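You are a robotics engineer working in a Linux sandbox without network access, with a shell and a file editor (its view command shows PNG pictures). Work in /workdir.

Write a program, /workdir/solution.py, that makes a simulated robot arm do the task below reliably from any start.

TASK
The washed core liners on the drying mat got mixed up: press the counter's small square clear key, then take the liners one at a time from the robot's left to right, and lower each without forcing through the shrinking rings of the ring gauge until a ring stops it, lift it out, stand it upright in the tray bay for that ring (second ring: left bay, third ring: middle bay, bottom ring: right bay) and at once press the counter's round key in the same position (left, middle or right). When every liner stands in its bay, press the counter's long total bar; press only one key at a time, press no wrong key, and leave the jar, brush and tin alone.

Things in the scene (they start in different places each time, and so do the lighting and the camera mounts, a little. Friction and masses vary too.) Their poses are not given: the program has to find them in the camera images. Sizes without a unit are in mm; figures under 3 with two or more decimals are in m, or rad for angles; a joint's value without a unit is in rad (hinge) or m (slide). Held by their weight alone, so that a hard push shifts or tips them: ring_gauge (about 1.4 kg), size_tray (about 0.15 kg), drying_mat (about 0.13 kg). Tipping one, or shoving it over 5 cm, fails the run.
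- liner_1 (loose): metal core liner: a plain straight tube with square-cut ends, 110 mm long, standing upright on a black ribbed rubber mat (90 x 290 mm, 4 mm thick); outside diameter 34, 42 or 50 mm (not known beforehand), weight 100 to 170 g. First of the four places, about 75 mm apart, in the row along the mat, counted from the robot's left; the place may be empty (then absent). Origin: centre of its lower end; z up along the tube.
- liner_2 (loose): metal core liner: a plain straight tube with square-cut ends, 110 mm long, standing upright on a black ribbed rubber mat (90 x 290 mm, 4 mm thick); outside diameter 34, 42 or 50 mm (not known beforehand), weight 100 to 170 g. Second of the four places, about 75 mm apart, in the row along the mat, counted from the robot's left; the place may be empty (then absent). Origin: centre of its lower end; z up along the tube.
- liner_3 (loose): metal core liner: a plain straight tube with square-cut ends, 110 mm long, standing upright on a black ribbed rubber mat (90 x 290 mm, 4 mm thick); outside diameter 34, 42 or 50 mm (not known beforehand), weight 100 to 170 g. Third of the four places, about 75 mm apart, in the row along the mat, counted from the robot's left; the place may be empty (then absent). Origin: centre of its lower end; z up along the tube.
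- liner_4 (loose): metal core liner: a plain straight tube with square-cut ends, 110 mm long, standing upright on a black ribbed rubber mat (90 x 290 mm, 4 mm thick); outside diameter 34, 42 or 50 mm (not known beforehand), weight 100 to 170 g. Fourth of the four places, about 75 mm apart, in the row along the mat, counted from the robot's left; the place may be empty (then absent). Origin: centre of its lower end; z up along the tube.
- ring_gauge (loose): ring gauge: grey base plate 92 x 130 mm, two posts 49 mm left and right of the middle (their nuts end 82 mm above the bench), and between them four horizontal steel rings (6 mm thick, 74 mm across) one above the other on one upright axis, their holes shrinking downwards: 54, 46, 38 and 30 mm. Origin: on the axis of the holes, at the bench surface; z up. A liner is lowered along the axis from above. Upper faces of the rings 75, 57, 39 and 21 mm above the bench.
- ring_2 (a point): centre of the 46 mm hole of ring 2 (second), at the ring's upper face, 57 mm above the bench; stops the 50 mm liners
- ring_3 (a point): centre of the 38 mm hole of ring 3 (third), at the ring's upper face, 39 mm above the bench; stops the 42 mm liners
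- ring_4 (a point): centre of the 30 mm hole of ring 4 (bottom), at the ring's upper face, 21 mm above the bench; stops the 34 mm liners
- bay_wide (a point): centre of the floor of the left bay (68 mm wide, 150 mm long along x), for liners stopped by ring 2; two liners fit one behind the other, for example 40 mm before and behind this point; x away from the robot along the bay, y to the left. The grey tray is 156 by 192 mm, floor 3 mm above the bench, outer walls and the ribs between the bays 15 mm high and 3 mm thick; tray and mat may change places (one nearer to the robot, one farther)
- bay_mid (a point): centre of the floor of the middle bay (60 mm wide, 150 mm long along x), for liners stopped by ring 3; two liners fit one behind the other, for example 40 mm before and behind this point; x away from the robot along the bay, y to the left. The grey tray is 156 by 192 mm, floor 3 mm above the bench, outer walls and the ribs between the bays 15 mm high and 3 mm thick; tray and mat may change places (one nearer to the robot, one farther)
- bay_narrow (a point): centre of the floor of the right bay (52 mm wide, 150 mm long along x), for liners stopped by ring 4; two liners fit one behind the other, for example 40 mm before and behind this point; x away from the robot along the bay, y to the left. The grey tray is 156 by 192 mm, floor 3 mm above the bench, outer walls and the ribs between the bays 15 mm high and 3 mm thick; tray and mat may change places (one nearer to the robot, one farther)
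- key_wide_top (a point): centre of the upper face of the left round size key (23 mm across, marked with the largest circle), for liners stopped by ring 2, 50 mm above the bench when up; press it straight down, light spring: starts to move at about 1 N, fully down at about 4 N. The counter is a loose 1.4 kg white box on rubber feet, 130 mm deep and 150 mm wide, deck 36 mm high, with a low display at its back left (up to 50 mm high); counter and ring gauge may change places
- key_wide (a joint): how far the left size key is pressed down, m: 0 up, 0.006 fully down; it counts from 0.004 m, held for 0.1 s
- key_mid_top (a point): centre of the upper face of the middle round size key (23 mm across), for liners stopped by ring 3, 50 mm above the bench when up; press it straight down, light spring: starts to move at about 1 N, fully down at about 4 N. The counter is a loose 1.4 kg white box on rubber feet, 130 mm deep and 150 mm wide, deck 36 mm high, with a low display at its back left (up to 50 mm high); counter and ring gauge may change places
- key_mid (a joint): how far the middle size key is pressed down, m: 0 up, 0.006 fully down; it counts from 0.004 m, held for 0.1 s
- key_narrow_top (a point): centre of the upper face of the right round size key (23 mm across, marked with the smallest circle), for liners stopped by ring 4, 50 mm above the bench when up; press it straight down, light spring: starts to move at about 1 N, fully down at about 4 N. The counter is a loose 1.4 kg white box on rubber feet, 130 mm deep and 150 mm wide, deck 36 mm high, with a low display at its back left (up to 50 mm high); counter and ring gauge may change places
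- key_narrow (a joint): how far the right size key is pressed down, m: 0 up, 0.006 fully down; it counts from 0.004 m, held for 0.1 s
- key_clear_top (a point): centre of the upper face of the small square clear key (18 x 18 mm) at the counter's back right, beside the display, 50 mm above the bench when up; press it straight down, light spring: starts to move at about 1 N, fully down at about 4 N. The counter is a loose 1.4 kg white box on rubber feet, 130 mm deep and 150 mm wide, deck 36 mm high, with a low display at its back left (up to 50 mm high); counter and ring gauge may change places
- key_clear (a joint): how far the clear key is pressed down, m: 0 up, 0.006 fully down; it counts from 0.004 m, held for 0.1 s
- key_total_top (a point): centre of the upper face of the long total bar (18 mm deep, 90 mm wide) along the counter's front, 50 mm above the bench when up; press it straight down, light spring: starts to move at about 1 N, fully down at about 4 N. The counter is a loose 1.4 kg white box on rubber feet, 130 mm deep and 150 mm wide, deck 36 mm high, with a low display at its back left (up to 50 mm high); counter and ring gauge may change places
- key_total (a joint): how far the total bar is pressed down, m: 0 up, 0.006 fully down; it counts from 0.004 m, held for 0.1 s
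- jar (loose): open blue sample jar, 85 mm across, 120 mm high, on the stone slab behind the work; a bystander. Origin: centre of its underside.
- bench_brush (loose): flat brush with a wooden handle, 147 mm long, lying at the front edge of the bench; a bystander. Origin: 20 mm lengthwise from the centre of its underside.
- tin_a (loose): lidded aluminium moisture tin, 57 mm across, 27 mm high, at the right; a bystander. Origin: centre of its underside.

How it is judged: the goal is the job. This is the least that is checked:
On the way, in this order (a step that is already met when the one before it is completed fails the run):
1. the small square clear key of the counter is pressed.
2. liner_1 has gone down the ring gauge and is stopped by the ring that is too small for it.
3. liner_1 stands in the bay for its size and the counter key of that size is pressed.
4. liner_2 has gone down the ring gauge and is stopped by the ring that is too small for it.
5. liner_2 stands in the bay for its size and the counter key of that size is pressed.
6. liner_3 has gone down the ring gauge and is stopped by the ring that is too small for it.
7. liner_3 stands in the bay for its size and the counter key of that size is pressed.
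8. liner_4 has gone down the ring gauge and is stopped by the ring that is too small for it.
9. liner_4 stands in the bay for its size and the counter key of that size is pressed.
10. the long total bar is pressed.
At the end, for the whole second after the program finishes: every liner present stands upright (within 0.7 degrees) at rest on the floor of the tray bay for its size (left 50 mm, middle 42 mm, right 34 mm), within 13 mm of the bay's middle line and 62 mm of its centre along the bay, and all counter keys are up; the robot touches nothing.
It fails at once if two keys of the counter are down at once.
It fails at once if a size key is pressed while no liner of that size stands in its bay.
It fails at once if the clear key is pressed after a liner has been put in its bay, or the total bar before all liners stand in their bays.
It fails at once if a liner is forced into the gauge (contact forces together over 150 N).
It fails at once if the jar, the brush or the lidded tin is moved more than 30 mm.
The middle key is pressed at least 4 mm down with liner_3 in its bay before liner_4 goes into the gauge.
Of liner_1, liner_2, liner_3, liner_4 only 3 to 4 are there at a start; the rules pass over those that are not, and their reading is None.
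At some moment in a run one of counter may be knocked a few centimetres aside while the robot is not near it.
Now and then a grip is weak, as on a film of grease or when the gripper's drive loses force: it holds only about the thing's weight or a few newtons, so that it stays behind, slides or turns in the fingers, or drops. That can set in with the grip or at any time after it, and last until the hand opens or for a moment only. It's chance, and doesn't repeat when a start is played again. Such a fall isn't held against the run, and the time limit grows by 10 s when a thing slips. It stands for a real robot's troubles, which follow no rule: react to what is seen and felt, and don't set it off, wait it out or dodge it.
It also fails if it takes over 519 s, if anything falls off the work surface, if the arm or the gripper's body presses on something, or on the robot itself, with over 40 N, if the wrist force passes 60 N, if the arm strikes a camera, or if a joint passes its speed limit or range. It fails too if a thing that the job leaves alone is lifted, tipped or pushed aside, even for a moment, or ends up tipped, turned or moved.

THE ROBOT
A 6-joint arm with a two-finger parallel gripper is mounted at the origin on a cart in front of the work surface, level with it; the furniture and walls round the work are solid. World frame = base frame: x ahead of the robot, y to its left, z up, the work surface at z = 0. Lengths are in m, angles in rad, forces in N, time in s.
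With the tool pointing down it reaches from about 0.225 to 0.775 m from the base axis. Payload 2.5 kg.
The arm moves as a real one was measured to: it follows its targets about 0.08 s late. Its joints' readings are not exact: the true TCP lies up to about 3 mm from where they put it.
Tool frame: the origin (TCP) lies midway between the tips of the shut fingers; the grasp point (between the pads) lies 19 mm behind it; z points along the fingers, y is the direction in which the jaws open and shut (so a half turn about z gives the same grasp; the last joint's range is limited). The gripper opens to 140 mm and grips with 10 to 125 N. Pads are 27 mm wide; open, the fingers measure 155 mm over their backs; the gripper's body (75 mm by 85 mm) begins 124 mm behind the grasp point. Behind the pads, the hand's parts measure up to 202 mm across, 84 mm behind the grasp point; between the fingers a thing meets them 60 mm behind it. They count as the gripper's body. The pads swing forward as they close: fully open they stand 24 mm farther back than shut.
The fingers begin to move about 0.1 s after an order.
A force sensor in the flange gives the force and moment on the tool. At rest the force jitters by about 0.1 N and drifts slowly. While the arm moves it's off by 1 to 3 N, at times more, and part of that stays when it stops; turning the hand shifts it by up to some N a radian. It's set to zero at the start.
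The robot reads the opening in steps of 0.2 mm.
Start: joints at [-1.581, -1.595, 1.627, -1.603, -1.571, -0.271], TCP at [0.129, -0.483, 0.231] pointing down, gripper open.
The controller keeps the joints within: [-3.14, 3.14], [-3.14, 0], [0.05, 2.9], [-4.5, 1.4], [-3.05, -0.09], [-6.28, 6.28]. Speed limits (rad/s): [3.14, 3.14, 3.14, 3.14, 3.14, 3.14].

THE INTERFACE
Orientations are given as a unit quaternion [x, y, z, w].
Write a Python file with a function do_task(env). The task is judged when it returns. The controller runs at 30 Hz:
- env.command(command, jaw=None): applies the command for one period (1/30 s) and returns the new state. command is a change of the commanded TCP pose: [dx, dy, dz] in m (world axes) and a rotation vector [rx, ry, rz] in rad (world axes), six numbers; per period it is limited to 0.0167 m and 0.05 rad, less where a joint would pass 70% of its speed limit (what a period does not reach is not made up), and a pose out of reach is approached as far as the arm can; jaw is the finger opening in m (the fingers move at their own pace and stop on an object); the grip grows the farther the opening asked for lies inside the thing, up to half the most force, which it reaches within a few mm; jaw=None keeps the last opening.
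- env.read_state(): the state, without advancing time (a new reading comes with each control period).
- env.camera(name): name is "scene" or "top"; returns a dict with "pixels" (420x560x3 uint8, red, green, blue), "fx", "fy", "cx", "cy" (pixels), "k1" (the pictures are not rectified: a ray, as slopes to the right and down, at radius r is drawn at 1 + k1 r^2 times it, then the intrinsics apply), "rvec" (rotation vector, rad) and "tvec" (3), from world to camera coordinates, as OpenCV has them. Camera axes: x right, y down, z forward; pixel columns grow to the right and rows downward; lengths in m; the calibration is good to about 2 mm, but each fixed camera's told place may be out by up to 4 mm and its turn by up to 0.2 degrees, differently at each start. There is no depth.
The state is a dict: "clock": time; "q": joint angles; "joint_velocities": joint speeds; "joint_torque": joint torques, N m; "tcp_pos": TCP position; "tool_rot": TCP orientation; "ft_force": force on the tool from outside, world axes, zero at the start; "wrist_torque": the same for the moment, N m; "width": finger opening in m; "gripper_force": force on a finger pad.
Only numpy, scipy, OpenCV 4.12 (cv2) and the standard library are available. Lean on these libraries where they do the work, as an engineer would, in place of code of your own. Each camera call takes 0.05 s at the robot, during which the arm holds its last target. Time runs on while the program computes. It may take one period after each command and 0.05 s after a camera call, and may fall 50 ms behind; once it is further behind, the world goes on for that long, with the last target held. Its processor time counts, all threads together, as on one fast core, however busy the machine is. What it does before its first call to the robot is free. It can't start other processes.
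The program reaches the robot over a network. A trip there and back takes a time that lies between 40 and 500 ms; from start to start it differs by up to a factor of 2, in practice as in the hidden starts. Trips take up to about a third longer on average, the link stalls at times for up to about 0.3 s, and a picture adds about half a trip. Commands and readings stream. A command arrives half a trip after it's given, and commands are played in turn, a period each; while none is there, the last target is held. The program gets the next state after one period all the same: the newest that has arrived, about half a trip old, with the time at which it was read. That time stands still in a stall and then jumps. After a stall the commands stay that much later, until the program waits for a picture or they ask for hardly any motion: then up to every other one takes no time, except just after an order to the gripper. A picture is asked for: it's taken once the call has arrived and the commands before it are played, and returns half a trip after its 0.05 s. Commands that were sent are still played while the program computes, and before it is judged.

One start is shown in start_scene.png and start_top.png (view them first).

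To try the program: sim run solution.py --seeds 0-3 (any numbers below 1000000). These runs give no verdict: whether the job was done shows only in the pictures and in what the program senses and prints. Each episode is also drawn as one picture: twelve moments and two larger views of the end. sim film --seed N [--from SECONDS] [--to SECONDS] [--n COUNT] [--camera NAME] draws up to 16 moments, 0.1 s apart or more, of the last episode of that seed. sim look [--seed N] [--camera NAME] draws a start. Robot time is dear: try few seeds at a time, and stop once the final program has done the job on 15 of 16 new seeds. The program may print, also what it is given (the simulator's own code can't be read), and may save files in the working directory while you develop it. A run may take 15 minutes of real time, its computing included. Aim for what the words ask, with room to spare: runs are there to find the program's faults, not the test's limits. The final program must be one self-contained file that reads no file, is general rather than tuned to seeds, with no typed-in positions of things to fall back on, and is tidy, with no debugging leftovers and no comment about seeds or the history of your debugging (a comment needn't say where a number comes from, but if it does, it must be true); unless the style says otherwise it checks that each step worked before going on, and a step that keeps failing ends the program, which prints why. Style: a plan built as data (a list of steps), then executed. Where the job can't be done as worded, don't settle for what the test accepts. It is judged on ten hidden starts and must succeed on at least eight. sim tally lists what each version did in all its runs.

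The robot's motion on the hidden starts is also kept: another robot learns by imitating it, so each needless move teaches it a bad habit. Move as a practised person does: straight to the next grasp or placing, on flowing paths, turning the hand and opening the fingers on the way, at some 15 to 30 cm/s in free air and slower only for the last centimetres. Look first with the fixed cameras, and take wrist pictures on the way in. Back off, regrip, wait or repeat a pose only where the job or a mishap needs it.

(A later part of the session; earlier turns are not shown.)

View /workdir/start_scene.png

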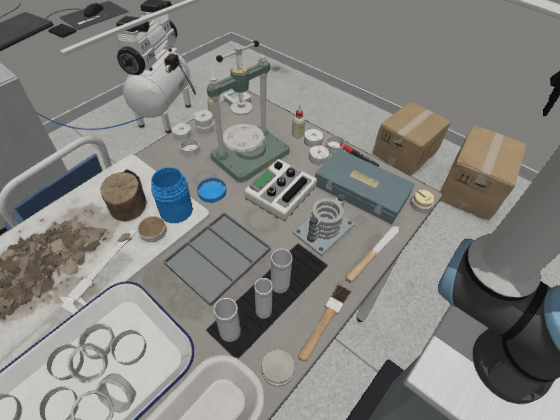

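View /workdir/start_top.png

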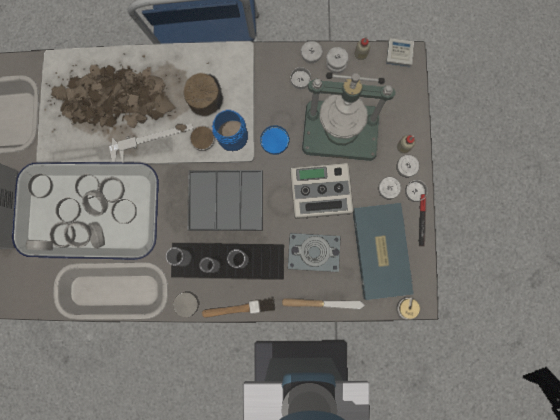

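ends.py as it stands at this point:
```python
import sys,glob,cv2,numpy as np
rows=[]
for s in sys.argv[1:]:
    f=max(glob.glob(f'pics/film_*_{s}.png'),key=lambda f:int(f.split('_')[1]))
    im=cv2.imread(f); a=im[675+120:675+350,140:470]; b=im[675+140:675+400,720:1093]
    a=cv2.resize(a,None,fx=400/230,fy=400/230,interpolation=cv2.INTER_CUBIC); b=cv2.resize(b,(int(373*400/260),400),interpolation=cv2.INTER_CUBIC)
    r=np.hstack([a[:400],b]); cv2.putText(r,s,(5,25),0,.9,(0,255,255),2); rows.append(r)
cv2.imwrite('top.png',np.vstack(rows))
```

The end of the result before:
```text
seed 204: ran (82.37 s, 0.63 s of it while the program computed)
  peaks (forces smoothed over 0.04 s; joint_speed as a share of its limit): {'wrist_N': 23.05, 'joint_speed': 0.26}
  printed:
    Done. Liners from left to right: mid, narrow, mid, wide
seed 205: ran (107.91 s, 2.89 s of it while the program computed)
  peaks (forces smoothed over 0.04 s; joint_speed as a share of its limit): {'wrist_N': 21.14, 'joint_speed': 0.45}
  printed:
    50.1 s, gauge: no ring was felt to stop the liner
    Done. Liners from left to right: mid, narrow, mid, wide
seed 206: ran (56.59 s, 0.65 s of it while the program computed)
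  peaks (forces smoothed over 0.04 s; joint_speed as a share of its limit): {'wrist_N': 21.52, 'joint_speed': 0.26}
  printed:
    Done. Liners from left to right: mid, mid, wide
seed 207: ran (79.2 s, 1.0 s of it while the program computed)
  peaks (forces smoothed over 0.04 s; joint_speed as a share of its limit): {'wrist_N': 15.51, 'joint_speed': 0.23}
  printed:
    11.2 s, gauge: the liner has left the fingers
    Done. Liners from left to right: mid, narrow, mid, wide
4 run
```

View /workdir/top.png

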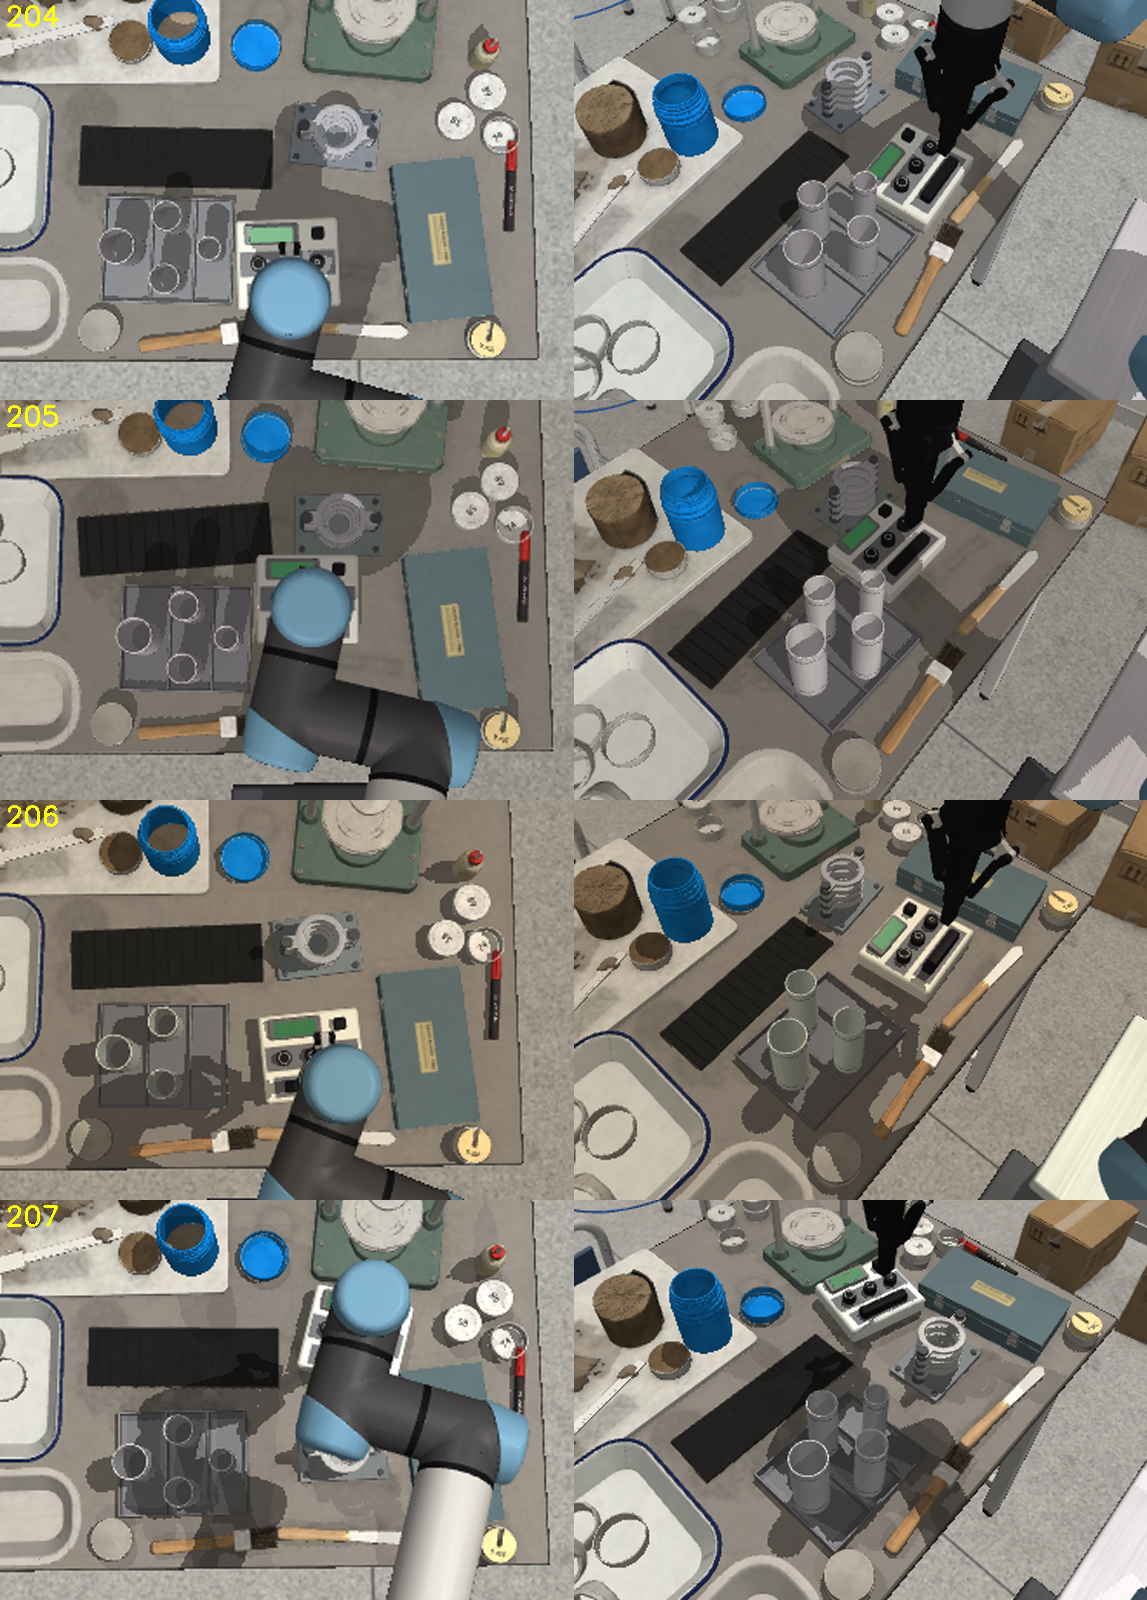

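```bash
cd /workdir && sim film --seed 205 --from 41 --to 71 --n 16 --camera scene; sim tally | tail -3
```

```text
picture: /workdir/pics/part_5_205.png
version 14, dev.py: 1 runs, on seeds 11; peak wrist force 73 N, highest fall 22 mm, largest shift of a thing to be left alone 0 mm
version 15, dev.py: 2 runs, on seeds 34-35; peak wrist force 35 N, highest fall 70 mm, largest shift of a thing to be left alone 0 mm
version 16, solution.py as it stands: 8 runs, on seeds 200-207; peak wrist force 23 N, highest fall 1 mm, largest shift of a thing to be left alone 31 mm
```

View /workdir/pics/part_5_205.png

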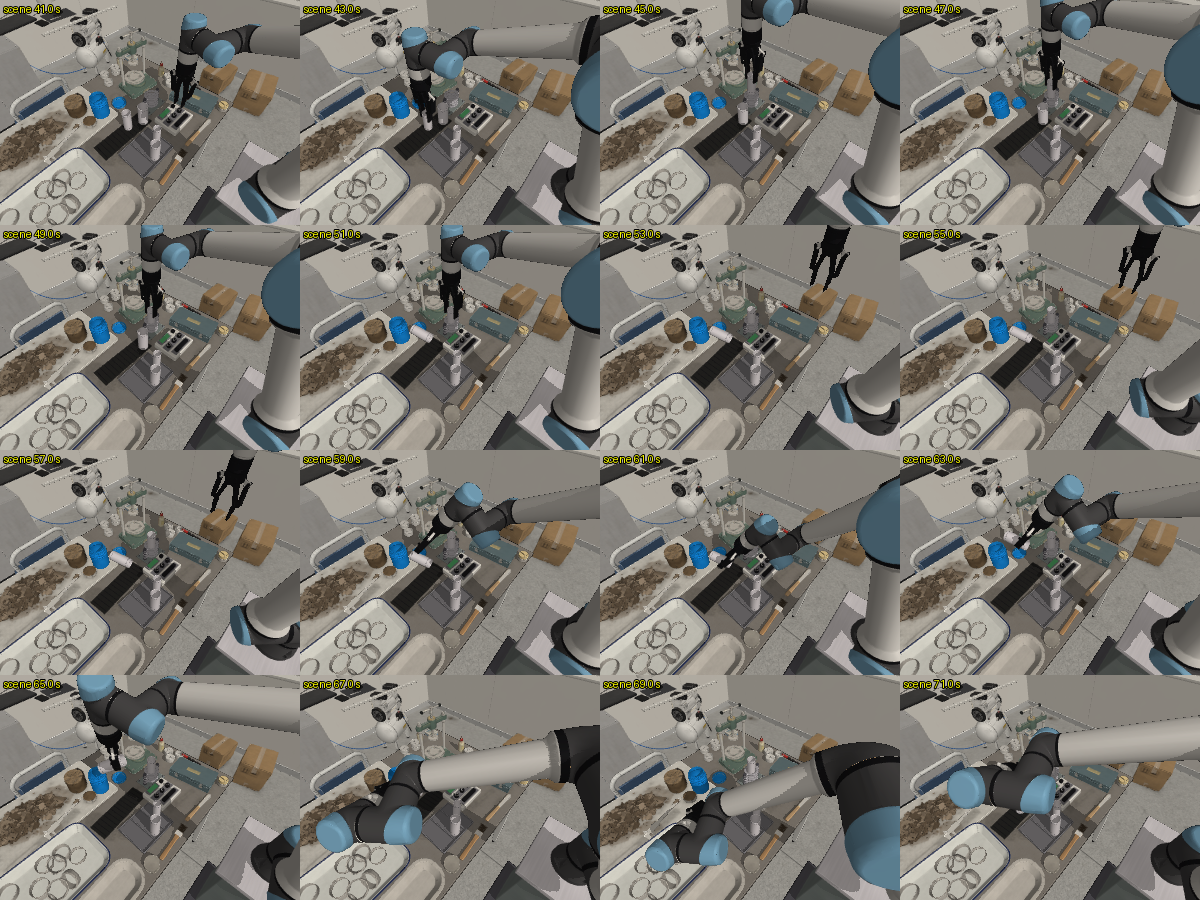

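```bash
cd /workdir && sim film --seed 205 --from 48.6 --to 50.8 --n 12 --camera top; sim film --seed 205 --from 48.6 --to 50.8 --n 12 --camera scene
```

```text
picture: /workdir/pics/part_6_205.png
picture: /workdir/pics/part_7_205.png
```

View /workdir/pics/part_6_205.png

View /workdir/pics/part_7_205.png

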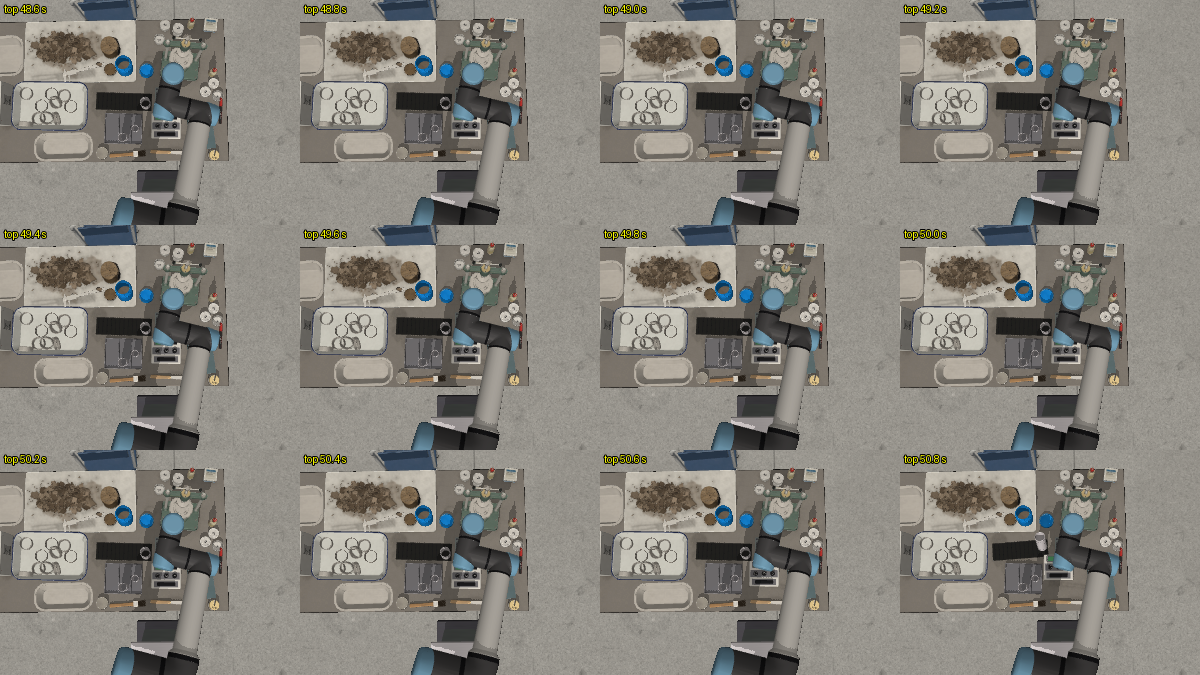

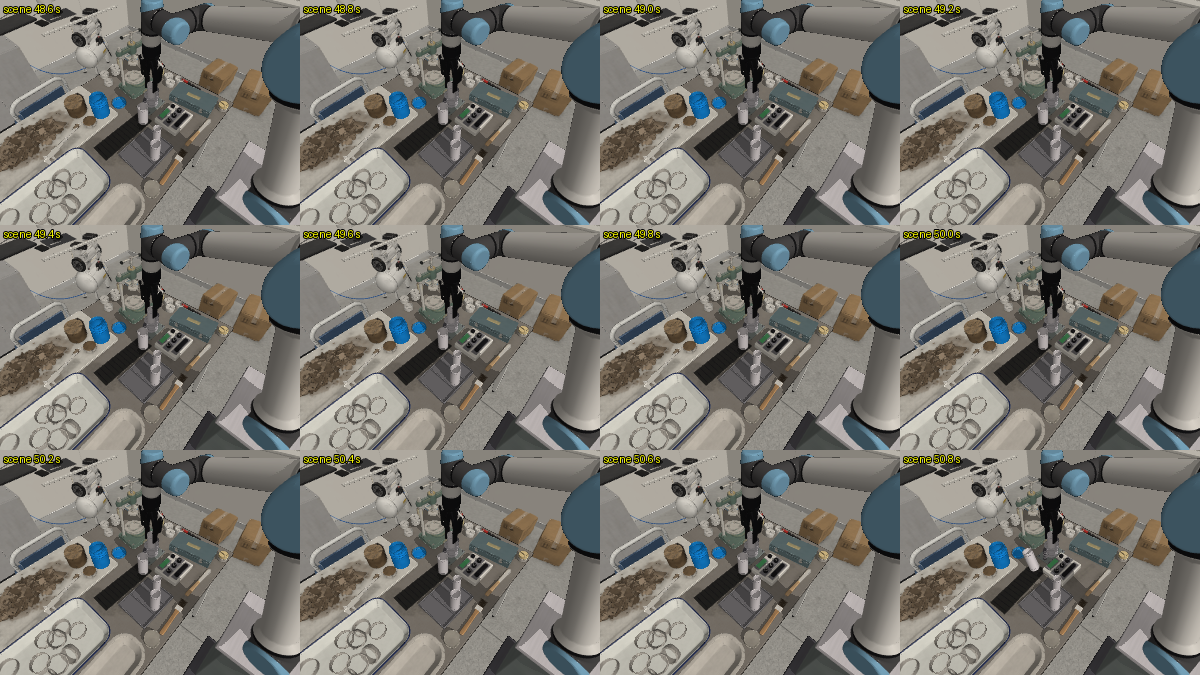

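```bash
cd /workdir && for s in 203 204 205 207; do sim look --seed $s --camera top; done; python3 - <<'E'
import glob,cv2,numpy as np
print(sorted(glob.glob('pics/*20[3457].png')))
E
```

```text
picture: /workdir/pics/look_18.png
picture: /workdir/pics/look_19.png
picture: /workdir/pics/look_20.png
picture: /workdir/pics/look_21.png
['pics/film_94_203.png', 'pics/film_98_204.png', 'pics/film_98_205.png', 'pics/film_98_207.png', 'pics/part_5_205.png', 'pics/part_6_205.png', 'pics/part_7_205.png']
```

```bash
cd /workdir && python3 - <<'E'
import glob,cv2,numpy as np
rows=[]
for l,f in zip((18,19,20,21),['pics/film_94_203.png', 'pics/film_98_204.png', 'pics/film_98_205.png', 'pics/film_98_207.png']):
    a=cv2.imread(f'pics/look_{l}.png'); b=cv2.imread(f)[675:,:600]; print(a.shape)
    a=cv2.resize(a,(600,450),interpolation=cv2.INTER_AREA)
    ga,gb=[cv2.cvtColor(x,cv2.COLOR_BGR2GRAY) for x in (a,b)]
    m=np.dstack([ga,ga,gb])
    rows.append(cv2.resize(m[95:345,140:470],None,fx=2,fy=2,interpolation=cv2.INTER_CUBIC))
cv2.imwrite('top.png',np.vstack([np.hstack(rows[:2]),np.hstack(rows[2:])]))
E
```

View /workdir/top.png

```text
(420, 560, 3)
(420, 560, 3)
(420, 560, 3)
(420, 560, 3)
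```

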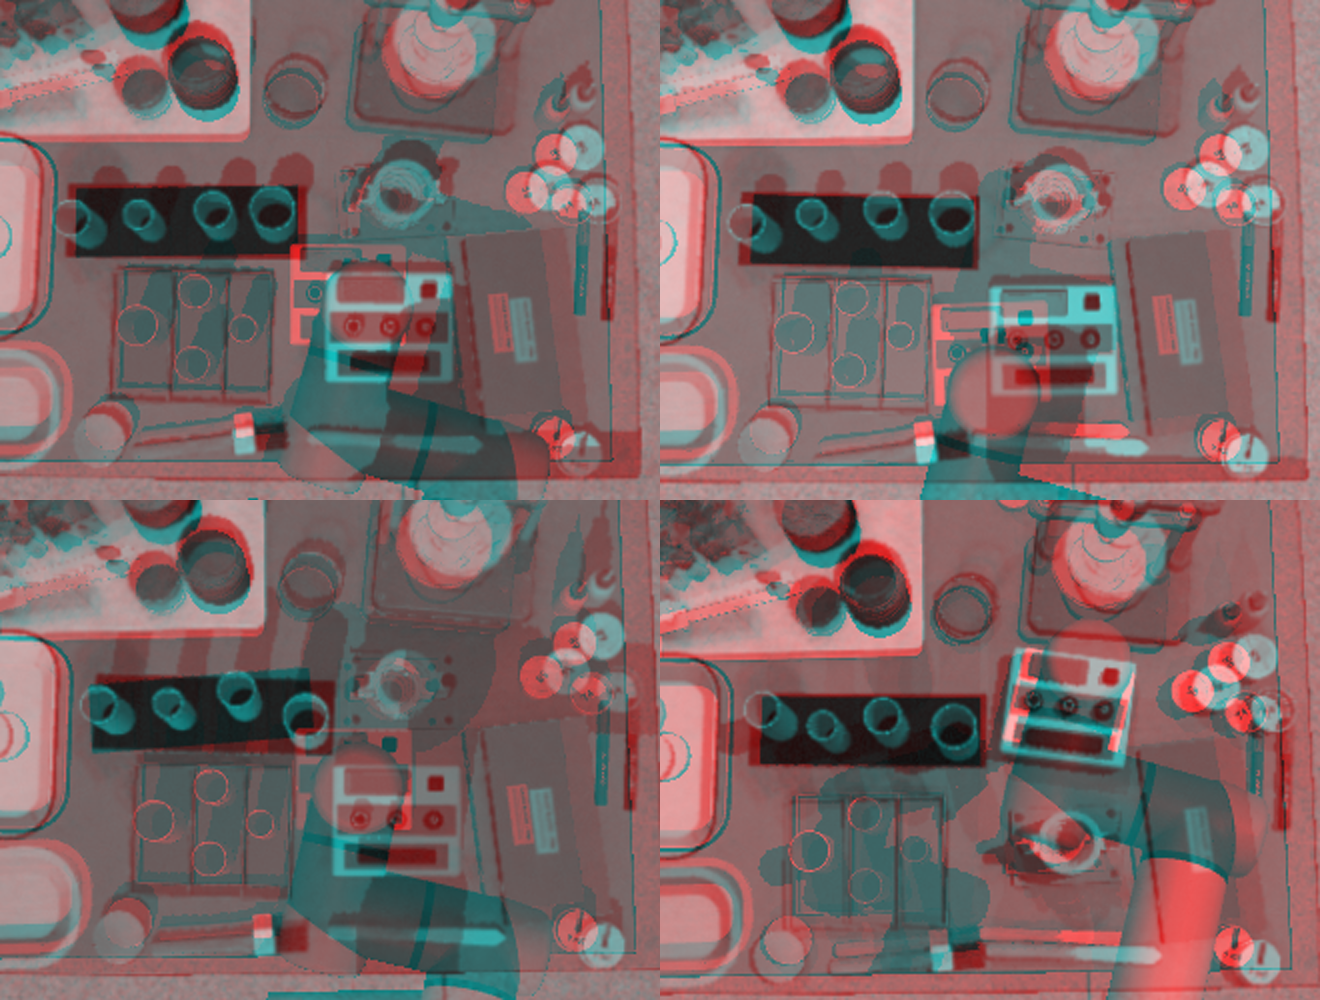

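```bash
cd /workdir && sim run solution.py --seeds 208-211 2>&1 | tee f3.txt | grep -v drawn; python3 ends.py 208 209 210 211
```

View /workdir/top.png

```text
seed 208: ran (57.91 s, 0.52 s of it while the program computed)
  peaks (forces smoothed over 0.04 s; joint_speed as a share of its limit): {'wrist_N': 26.48, 'joint_speed': 0.23}
  printed:
    Done. Liners from left to right: mid, mid, wide
seed 209: ran (65.38 s, 0.92 s of it while the program computed)
  peaks (forces smoothed over 0.04 s; joint_speed as a share of its limit): {'wrist_N': 15.48, 'joint_speed': 0.26}
  printed:
    Done. Liners from left to right: narrow, mid, wide
seed 210: ran (66.23 s, 0.9 s of it while the program computed)
  peaks (forces smoothed over 0.04 s; joint_speed as a share of its limit): {'wrist_N': 16.48, 'joint_speed': 0.24}
  printed:
    Done. Liners from left to right: mid, narrow, wide
seed 211: ran (72.68 s, 1.25 s of it while the program computed)
  peaks (forces smoothed over 0.04 s; joint_speed as a share of its limit): {'wrist_N': 17.33, 'joint_speed': 0.23}
  printed:
    Done. Liners from left to right: mid, narrow, mid, wide
4 run
```

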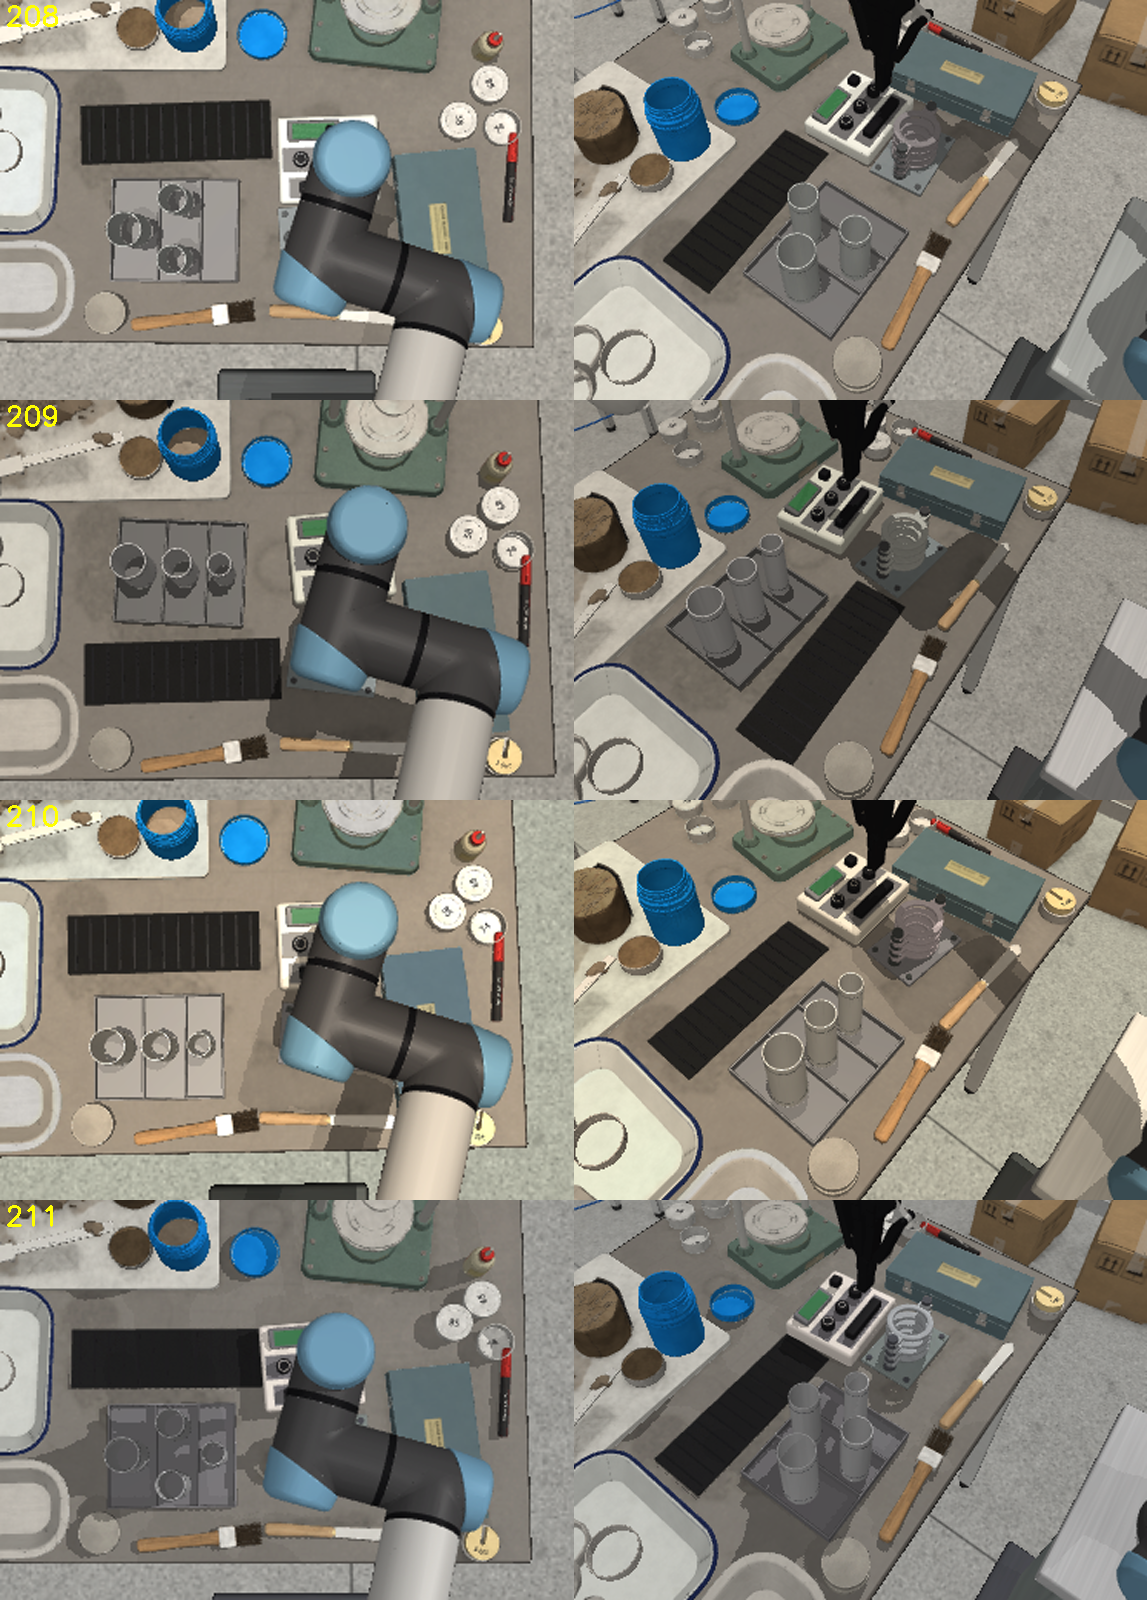

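```bash
cd /workdir && sim run solution.py --seeds 212-215 2>&1 | tee f4.txt | grep -v drawn; python3 ends.py 212 213 214 215; sim tally | tail -1
```

View /workdir/top.png

```text
seed 212: ran (65.91 s, 0.77 s of it while the program computed)
  peaks (forces smoothed over 0.04 s; joint_speed as a share of its limit): {'wrist_N': 21.66, 'joint_speed': 0.27}
  printed:
    Done. Liners from left to right: narrow, mid, wide
seed 213: ran (72.58 s, 1.02 s of it while the program computed)
  peaks (forces smoothed over 0.04 s; joint_speed as a share of its limit): {'wrist_N': 21.7, 'joint_speed': 0.27}
  printed:
    Done. Liners from left to right: mid, narrow, mid, wide
seed 214: ran (106.18 s, 2.65 s of it while the program computed)
  peaks (forces smoothed over 0.04 s; joint_speed as a share of its limit): {'wrist_N': 34.23, 'joint_speed': 0.4}
  printed:
    34.7 s, shelve: the liner has left the fingers
    Done. Liners from left to right: mid, narrow, mid, wide
seed 215: ran (65.36 s, 1.15 s of it while the program computed)
  peaks (forces smoothed over 0.04 s; joint_speed as a share of its limit): {'wrist_N': 21.44, 'joint_speed': 0.26}
  printed:
    Done. Liners from left to right: mid, narrow, mid
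4 run
version 16, solution.py as it stands: 16 runs, on seeds 200-215; peak wrist force 34 N, highest fall 1 mm, largest shift of a thing to be left alone 31 mm
```

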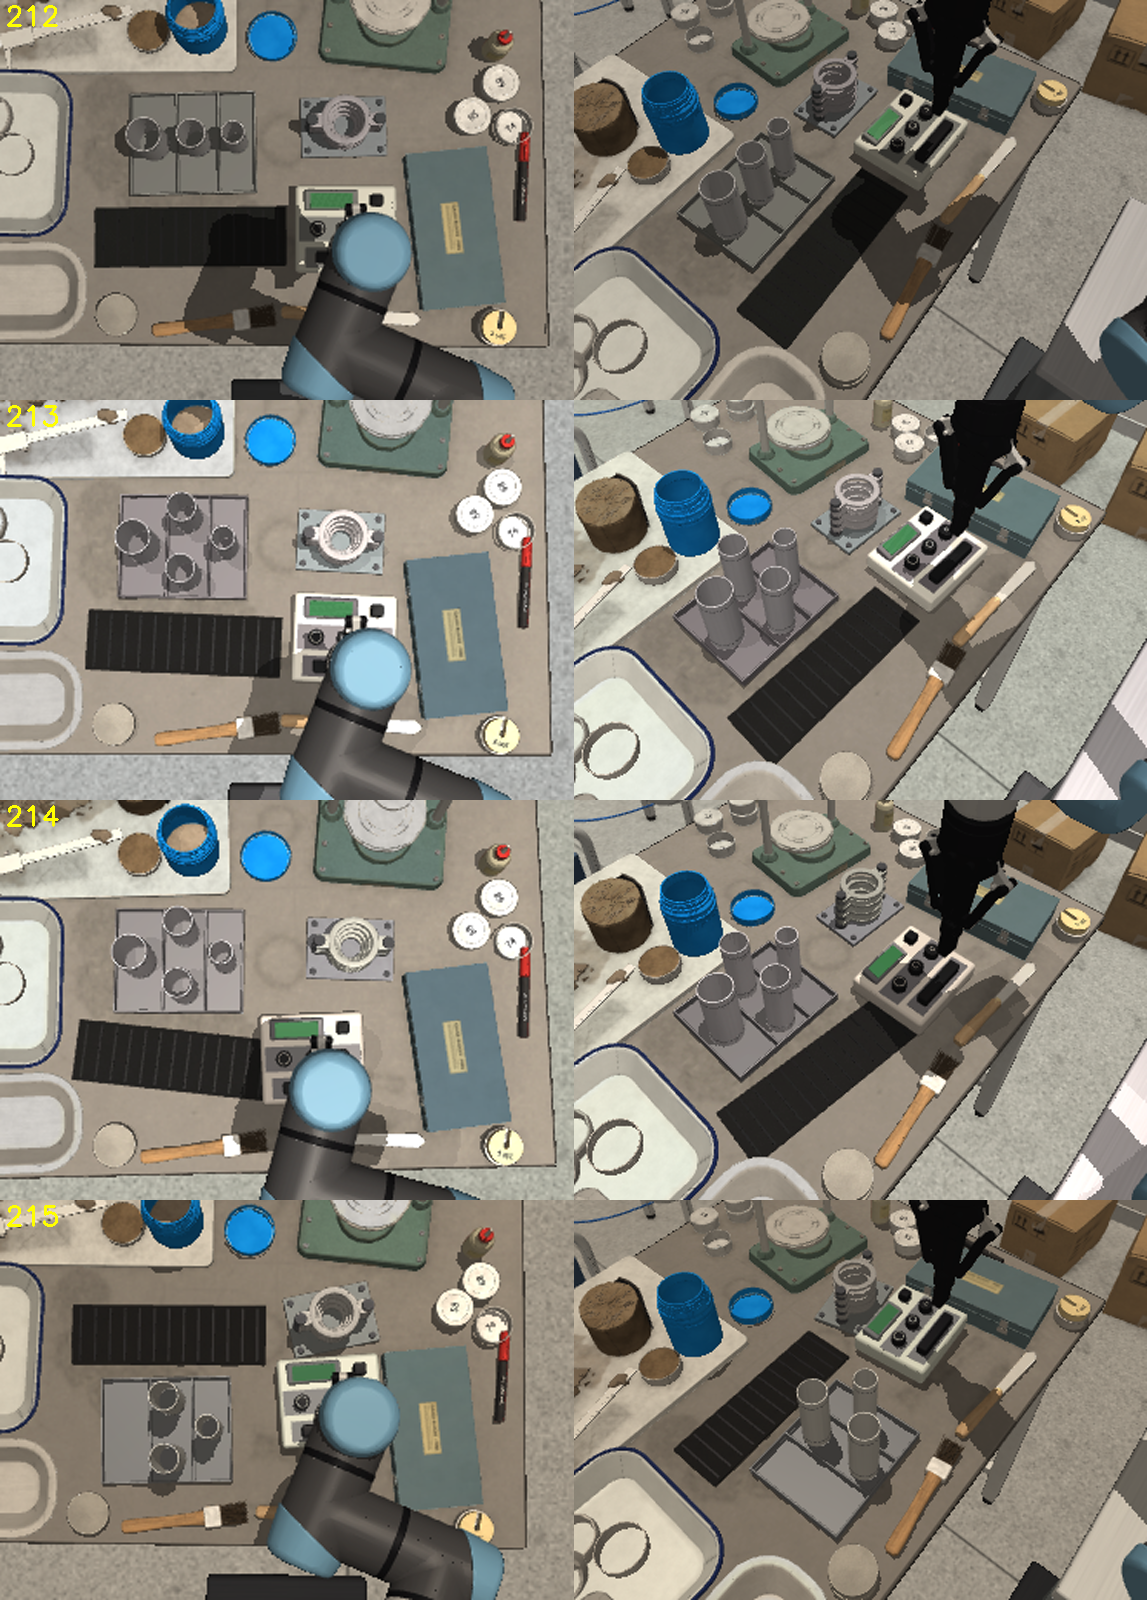

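```bash
cd /workdir && sim film --seed 214 --from 28 --to 66 --n 16 --camera scene; md5sum solution.py; python3 -m py_compile solution.py; grep -n '#' solution.py | grep -v -- '-----' | cut -c1-150; grep -n 'open(\|print(' solution.py
```

```bash
cd /workdir && ls -t pics | head -2
```

```text
picture: /workdir/pics/part_8_214.png
187fc35353cd21856ac7f2a312b12b0b  solution.py
24:# The things. Places on the tray and the counter are given in their own frames.
35:BAY_SLOT = 43 * MM                      # two liners in a bay stand this far from its centre
36:WORK_AREA = (0.28, 0.76, -0.35, 0.45)   # x and y range in which things are searched for
38:# The way of working.
42:GRIP_DEPTH = 34 * MM                    # fingertips below the liner's upper end
43:GRIP_FORCE = 12.5                       # light, so that a jammed liner slides before the wrist is overloaded
44:FIRM_FORCE = 35.0                       # for turning a fallen liner upright
45:PAD_STIFFNESS = 11.5 / MM               # grip force per m that the opening asked for lies inside the thing
46:SAG = 0.0045                            # the hand hangs this much lower than its reading per m of reach
47:LEAD = 1.6 * MM                         # near a contact, how far the command may be ahead of the reading
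48:DOUBT = 0.6 * MM                        # how well the height of a contact is known, unless something slipped
50:LOOKOUT = np.array([0.40, -0.27, 0.24])  # here the arm hides nothing from the cameras
129:# An edge model is an array (2, n, 3): n pairs of points, the first of each on the bright
130:# side of an edge and the second on its dark side.
382:    from_above = unit(view.eye - centre)[2] > 0.93      # then the grooves do not show
568:    size: Size = None       # as the gauge told
592:Block = namedtuple("Block", "pose half rounding top")    # an obstacle: an upright box with rounded corners
628:        self.untouched = False      # whether no liner has been handled since stock was last taken
852:        self.pos = self.tcp         # pos, rot and jaw are the commanded values
856:        self.grip = 0.0             # the greatest pad force of the present grip; 0 with empty fingers
857:        self.slipped = False        # whether that force has fallen off since
925:        leaving = True              # the readings may still show the last contact
957:                if z > self.pos[2] + 2 * LEAD:      # met early, while the arm was still under way
980:        self.held = None            # the liner in the hand
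981:        self.hang = None            # from the TCP to its foot
982:        self.exit_height = None     # the hand has to rise straight to this height before it goes on
983:        self.view = None            # the picture taken over the counter
985:    # Moves that the steps share.
1042:    # The counter.
1095:    # The liners.
1169:        if arm.slipped:             # the gauge holds the liner while the grip is renewed
1185:    # After a mishap.
1337:            print(f"{job.arm.state['clock']:.1f} s, {name}: {mishap}")
1352:        print(f"Stopped: {reason}")
1354:        print("Done. Liners from left to right:", ", ".join(liner.size.key for liner in job.bench.liners))
```

```text
part_8_214.png
film_106_215.png
```

View /workdir/pics/part_8_214.png

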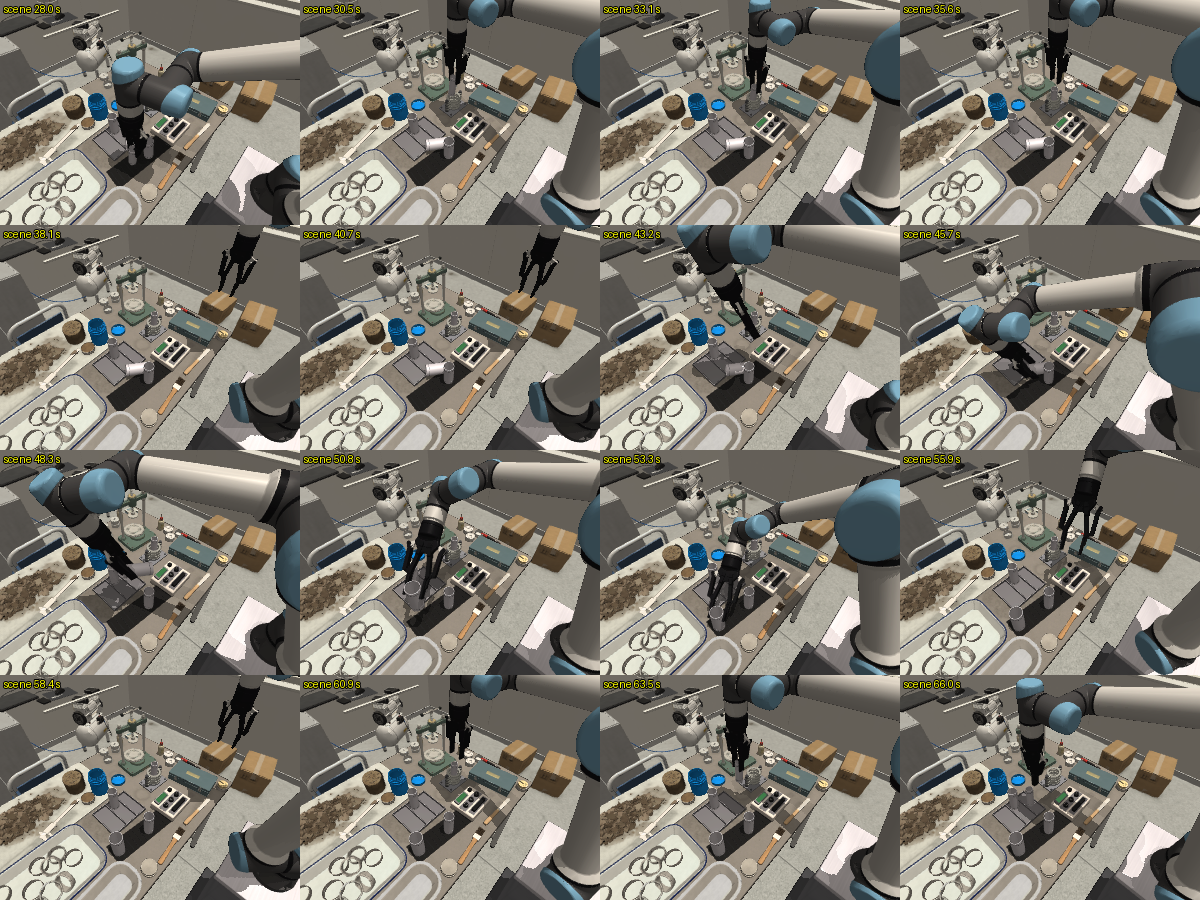

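```bash
cd /workdir && sim film --seed 214 --from 28.2 --to 30.4 --n 12 --camera scene
```

View /workdir/pics/part_9_214.png

```text
picture: /workdir/pics/part_9_214.png
```

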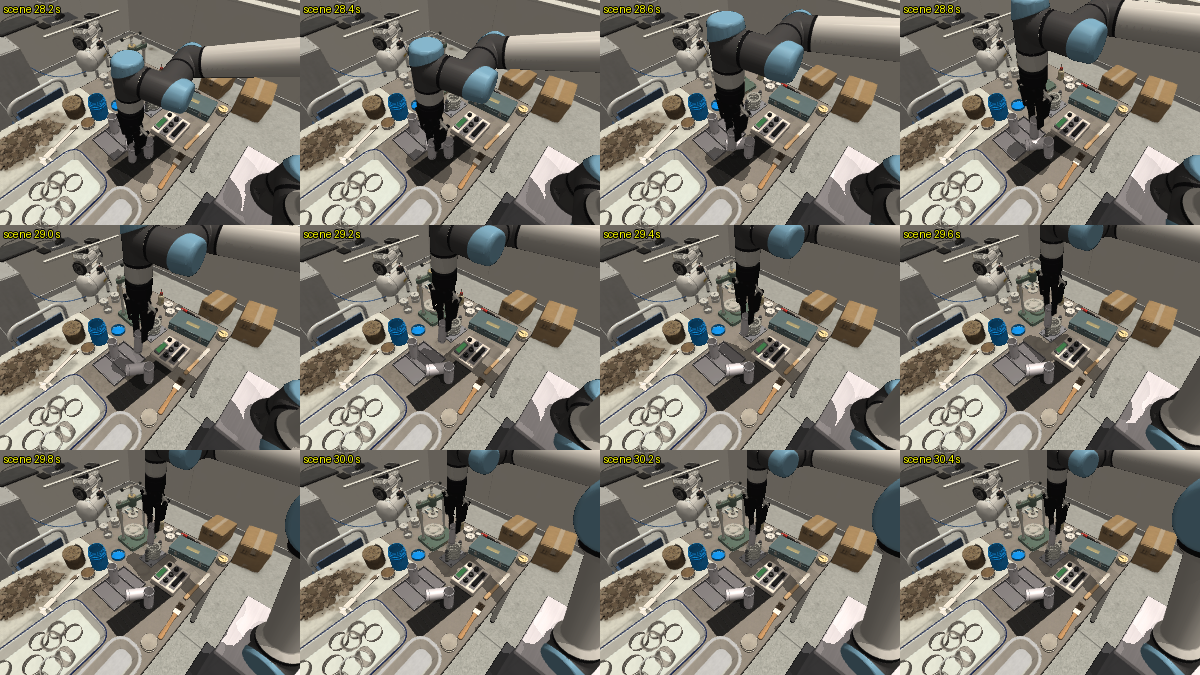

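```bash
cd /workdir && sim film --seed 214 --from 13 --to 28 --n 16 --camera scene
```

View /workdir/pics/part_10_214.png

```text
picture: /workdir/pics/part_10_214.png
```

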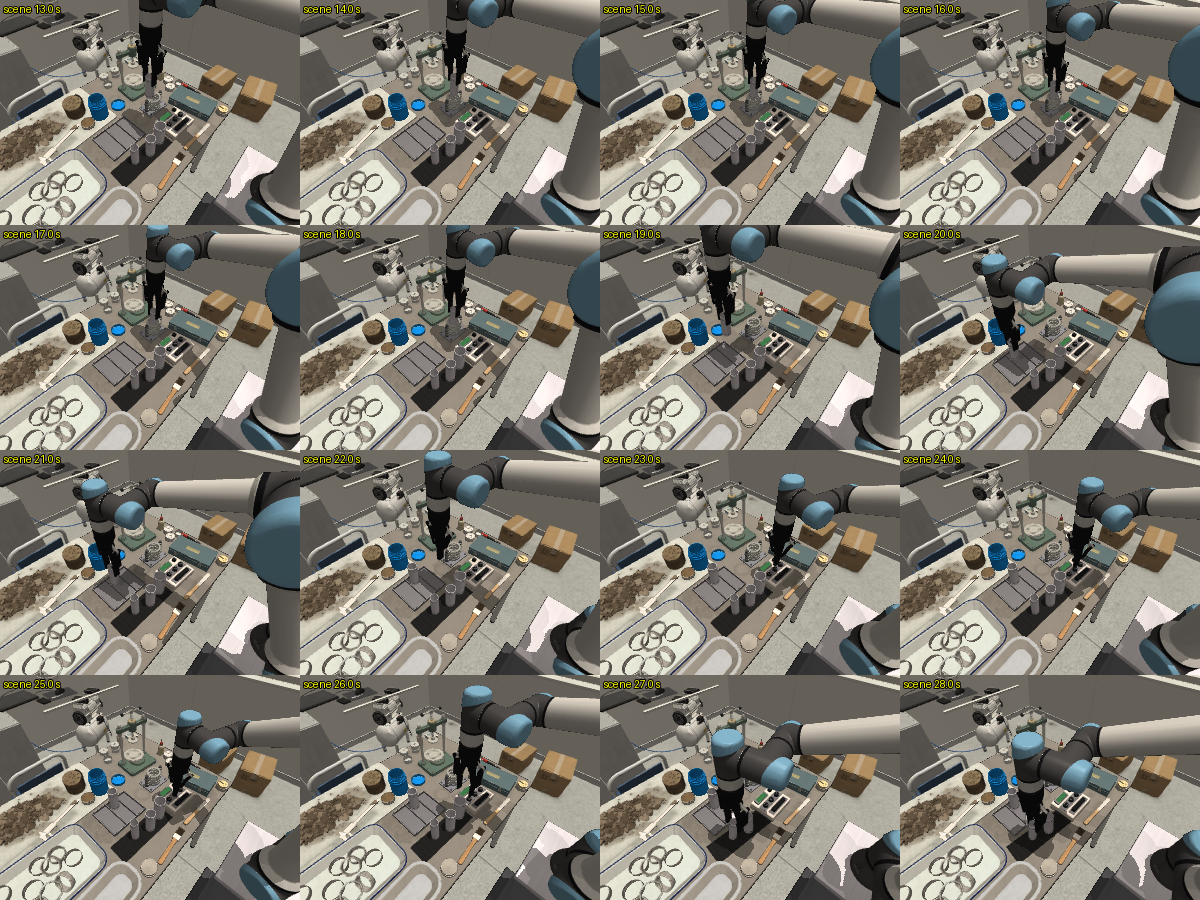

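```bash
cd /workdir && sim film --seed 214 --from 26.0 --to 27.1 --n 12 --camera scene && python3 - <<'E'
import cv2,numpy as np
im=cv2.imread('/workdir/pics/part_11_214.png')
t=[cv2.resize(im[r*225+60:r*225+190,c*300+90:c*300+220],None,fx=2.6,fy=2.6,interpolation=cv2.INTER_CUBIC) for r in range(3) for c in range(4)]
cv2.imwrite('/workdir/top.png',np.vstack([np.hstack(t[i:i+4]) for i in (0,4,8)]))
E
```

View /workdir/top.png

```text
picture: /workdir/pics/part_11_214.png
```

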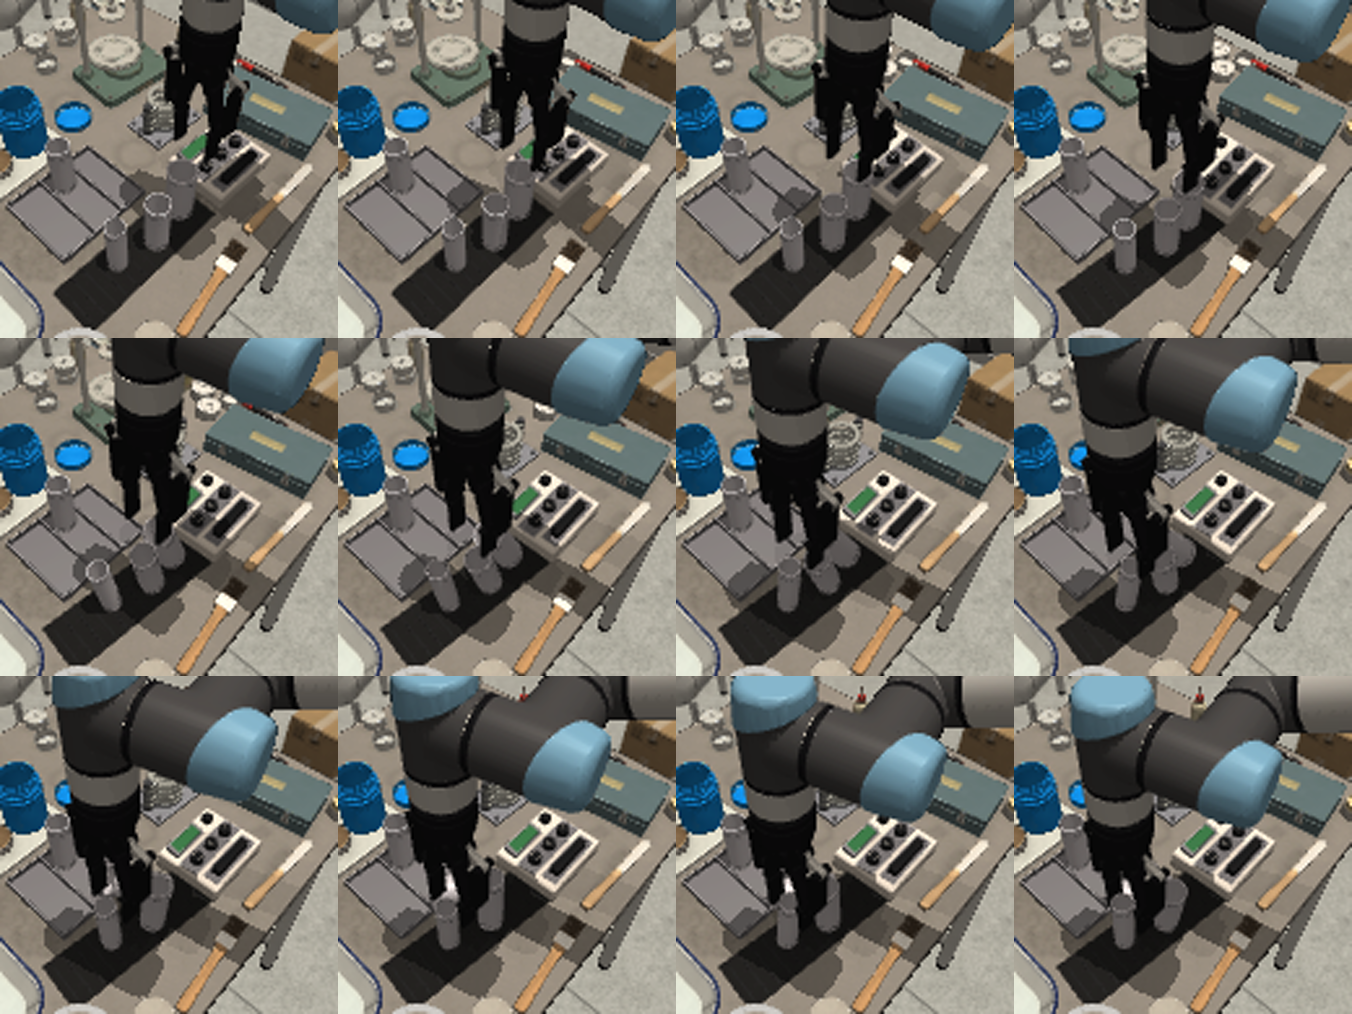

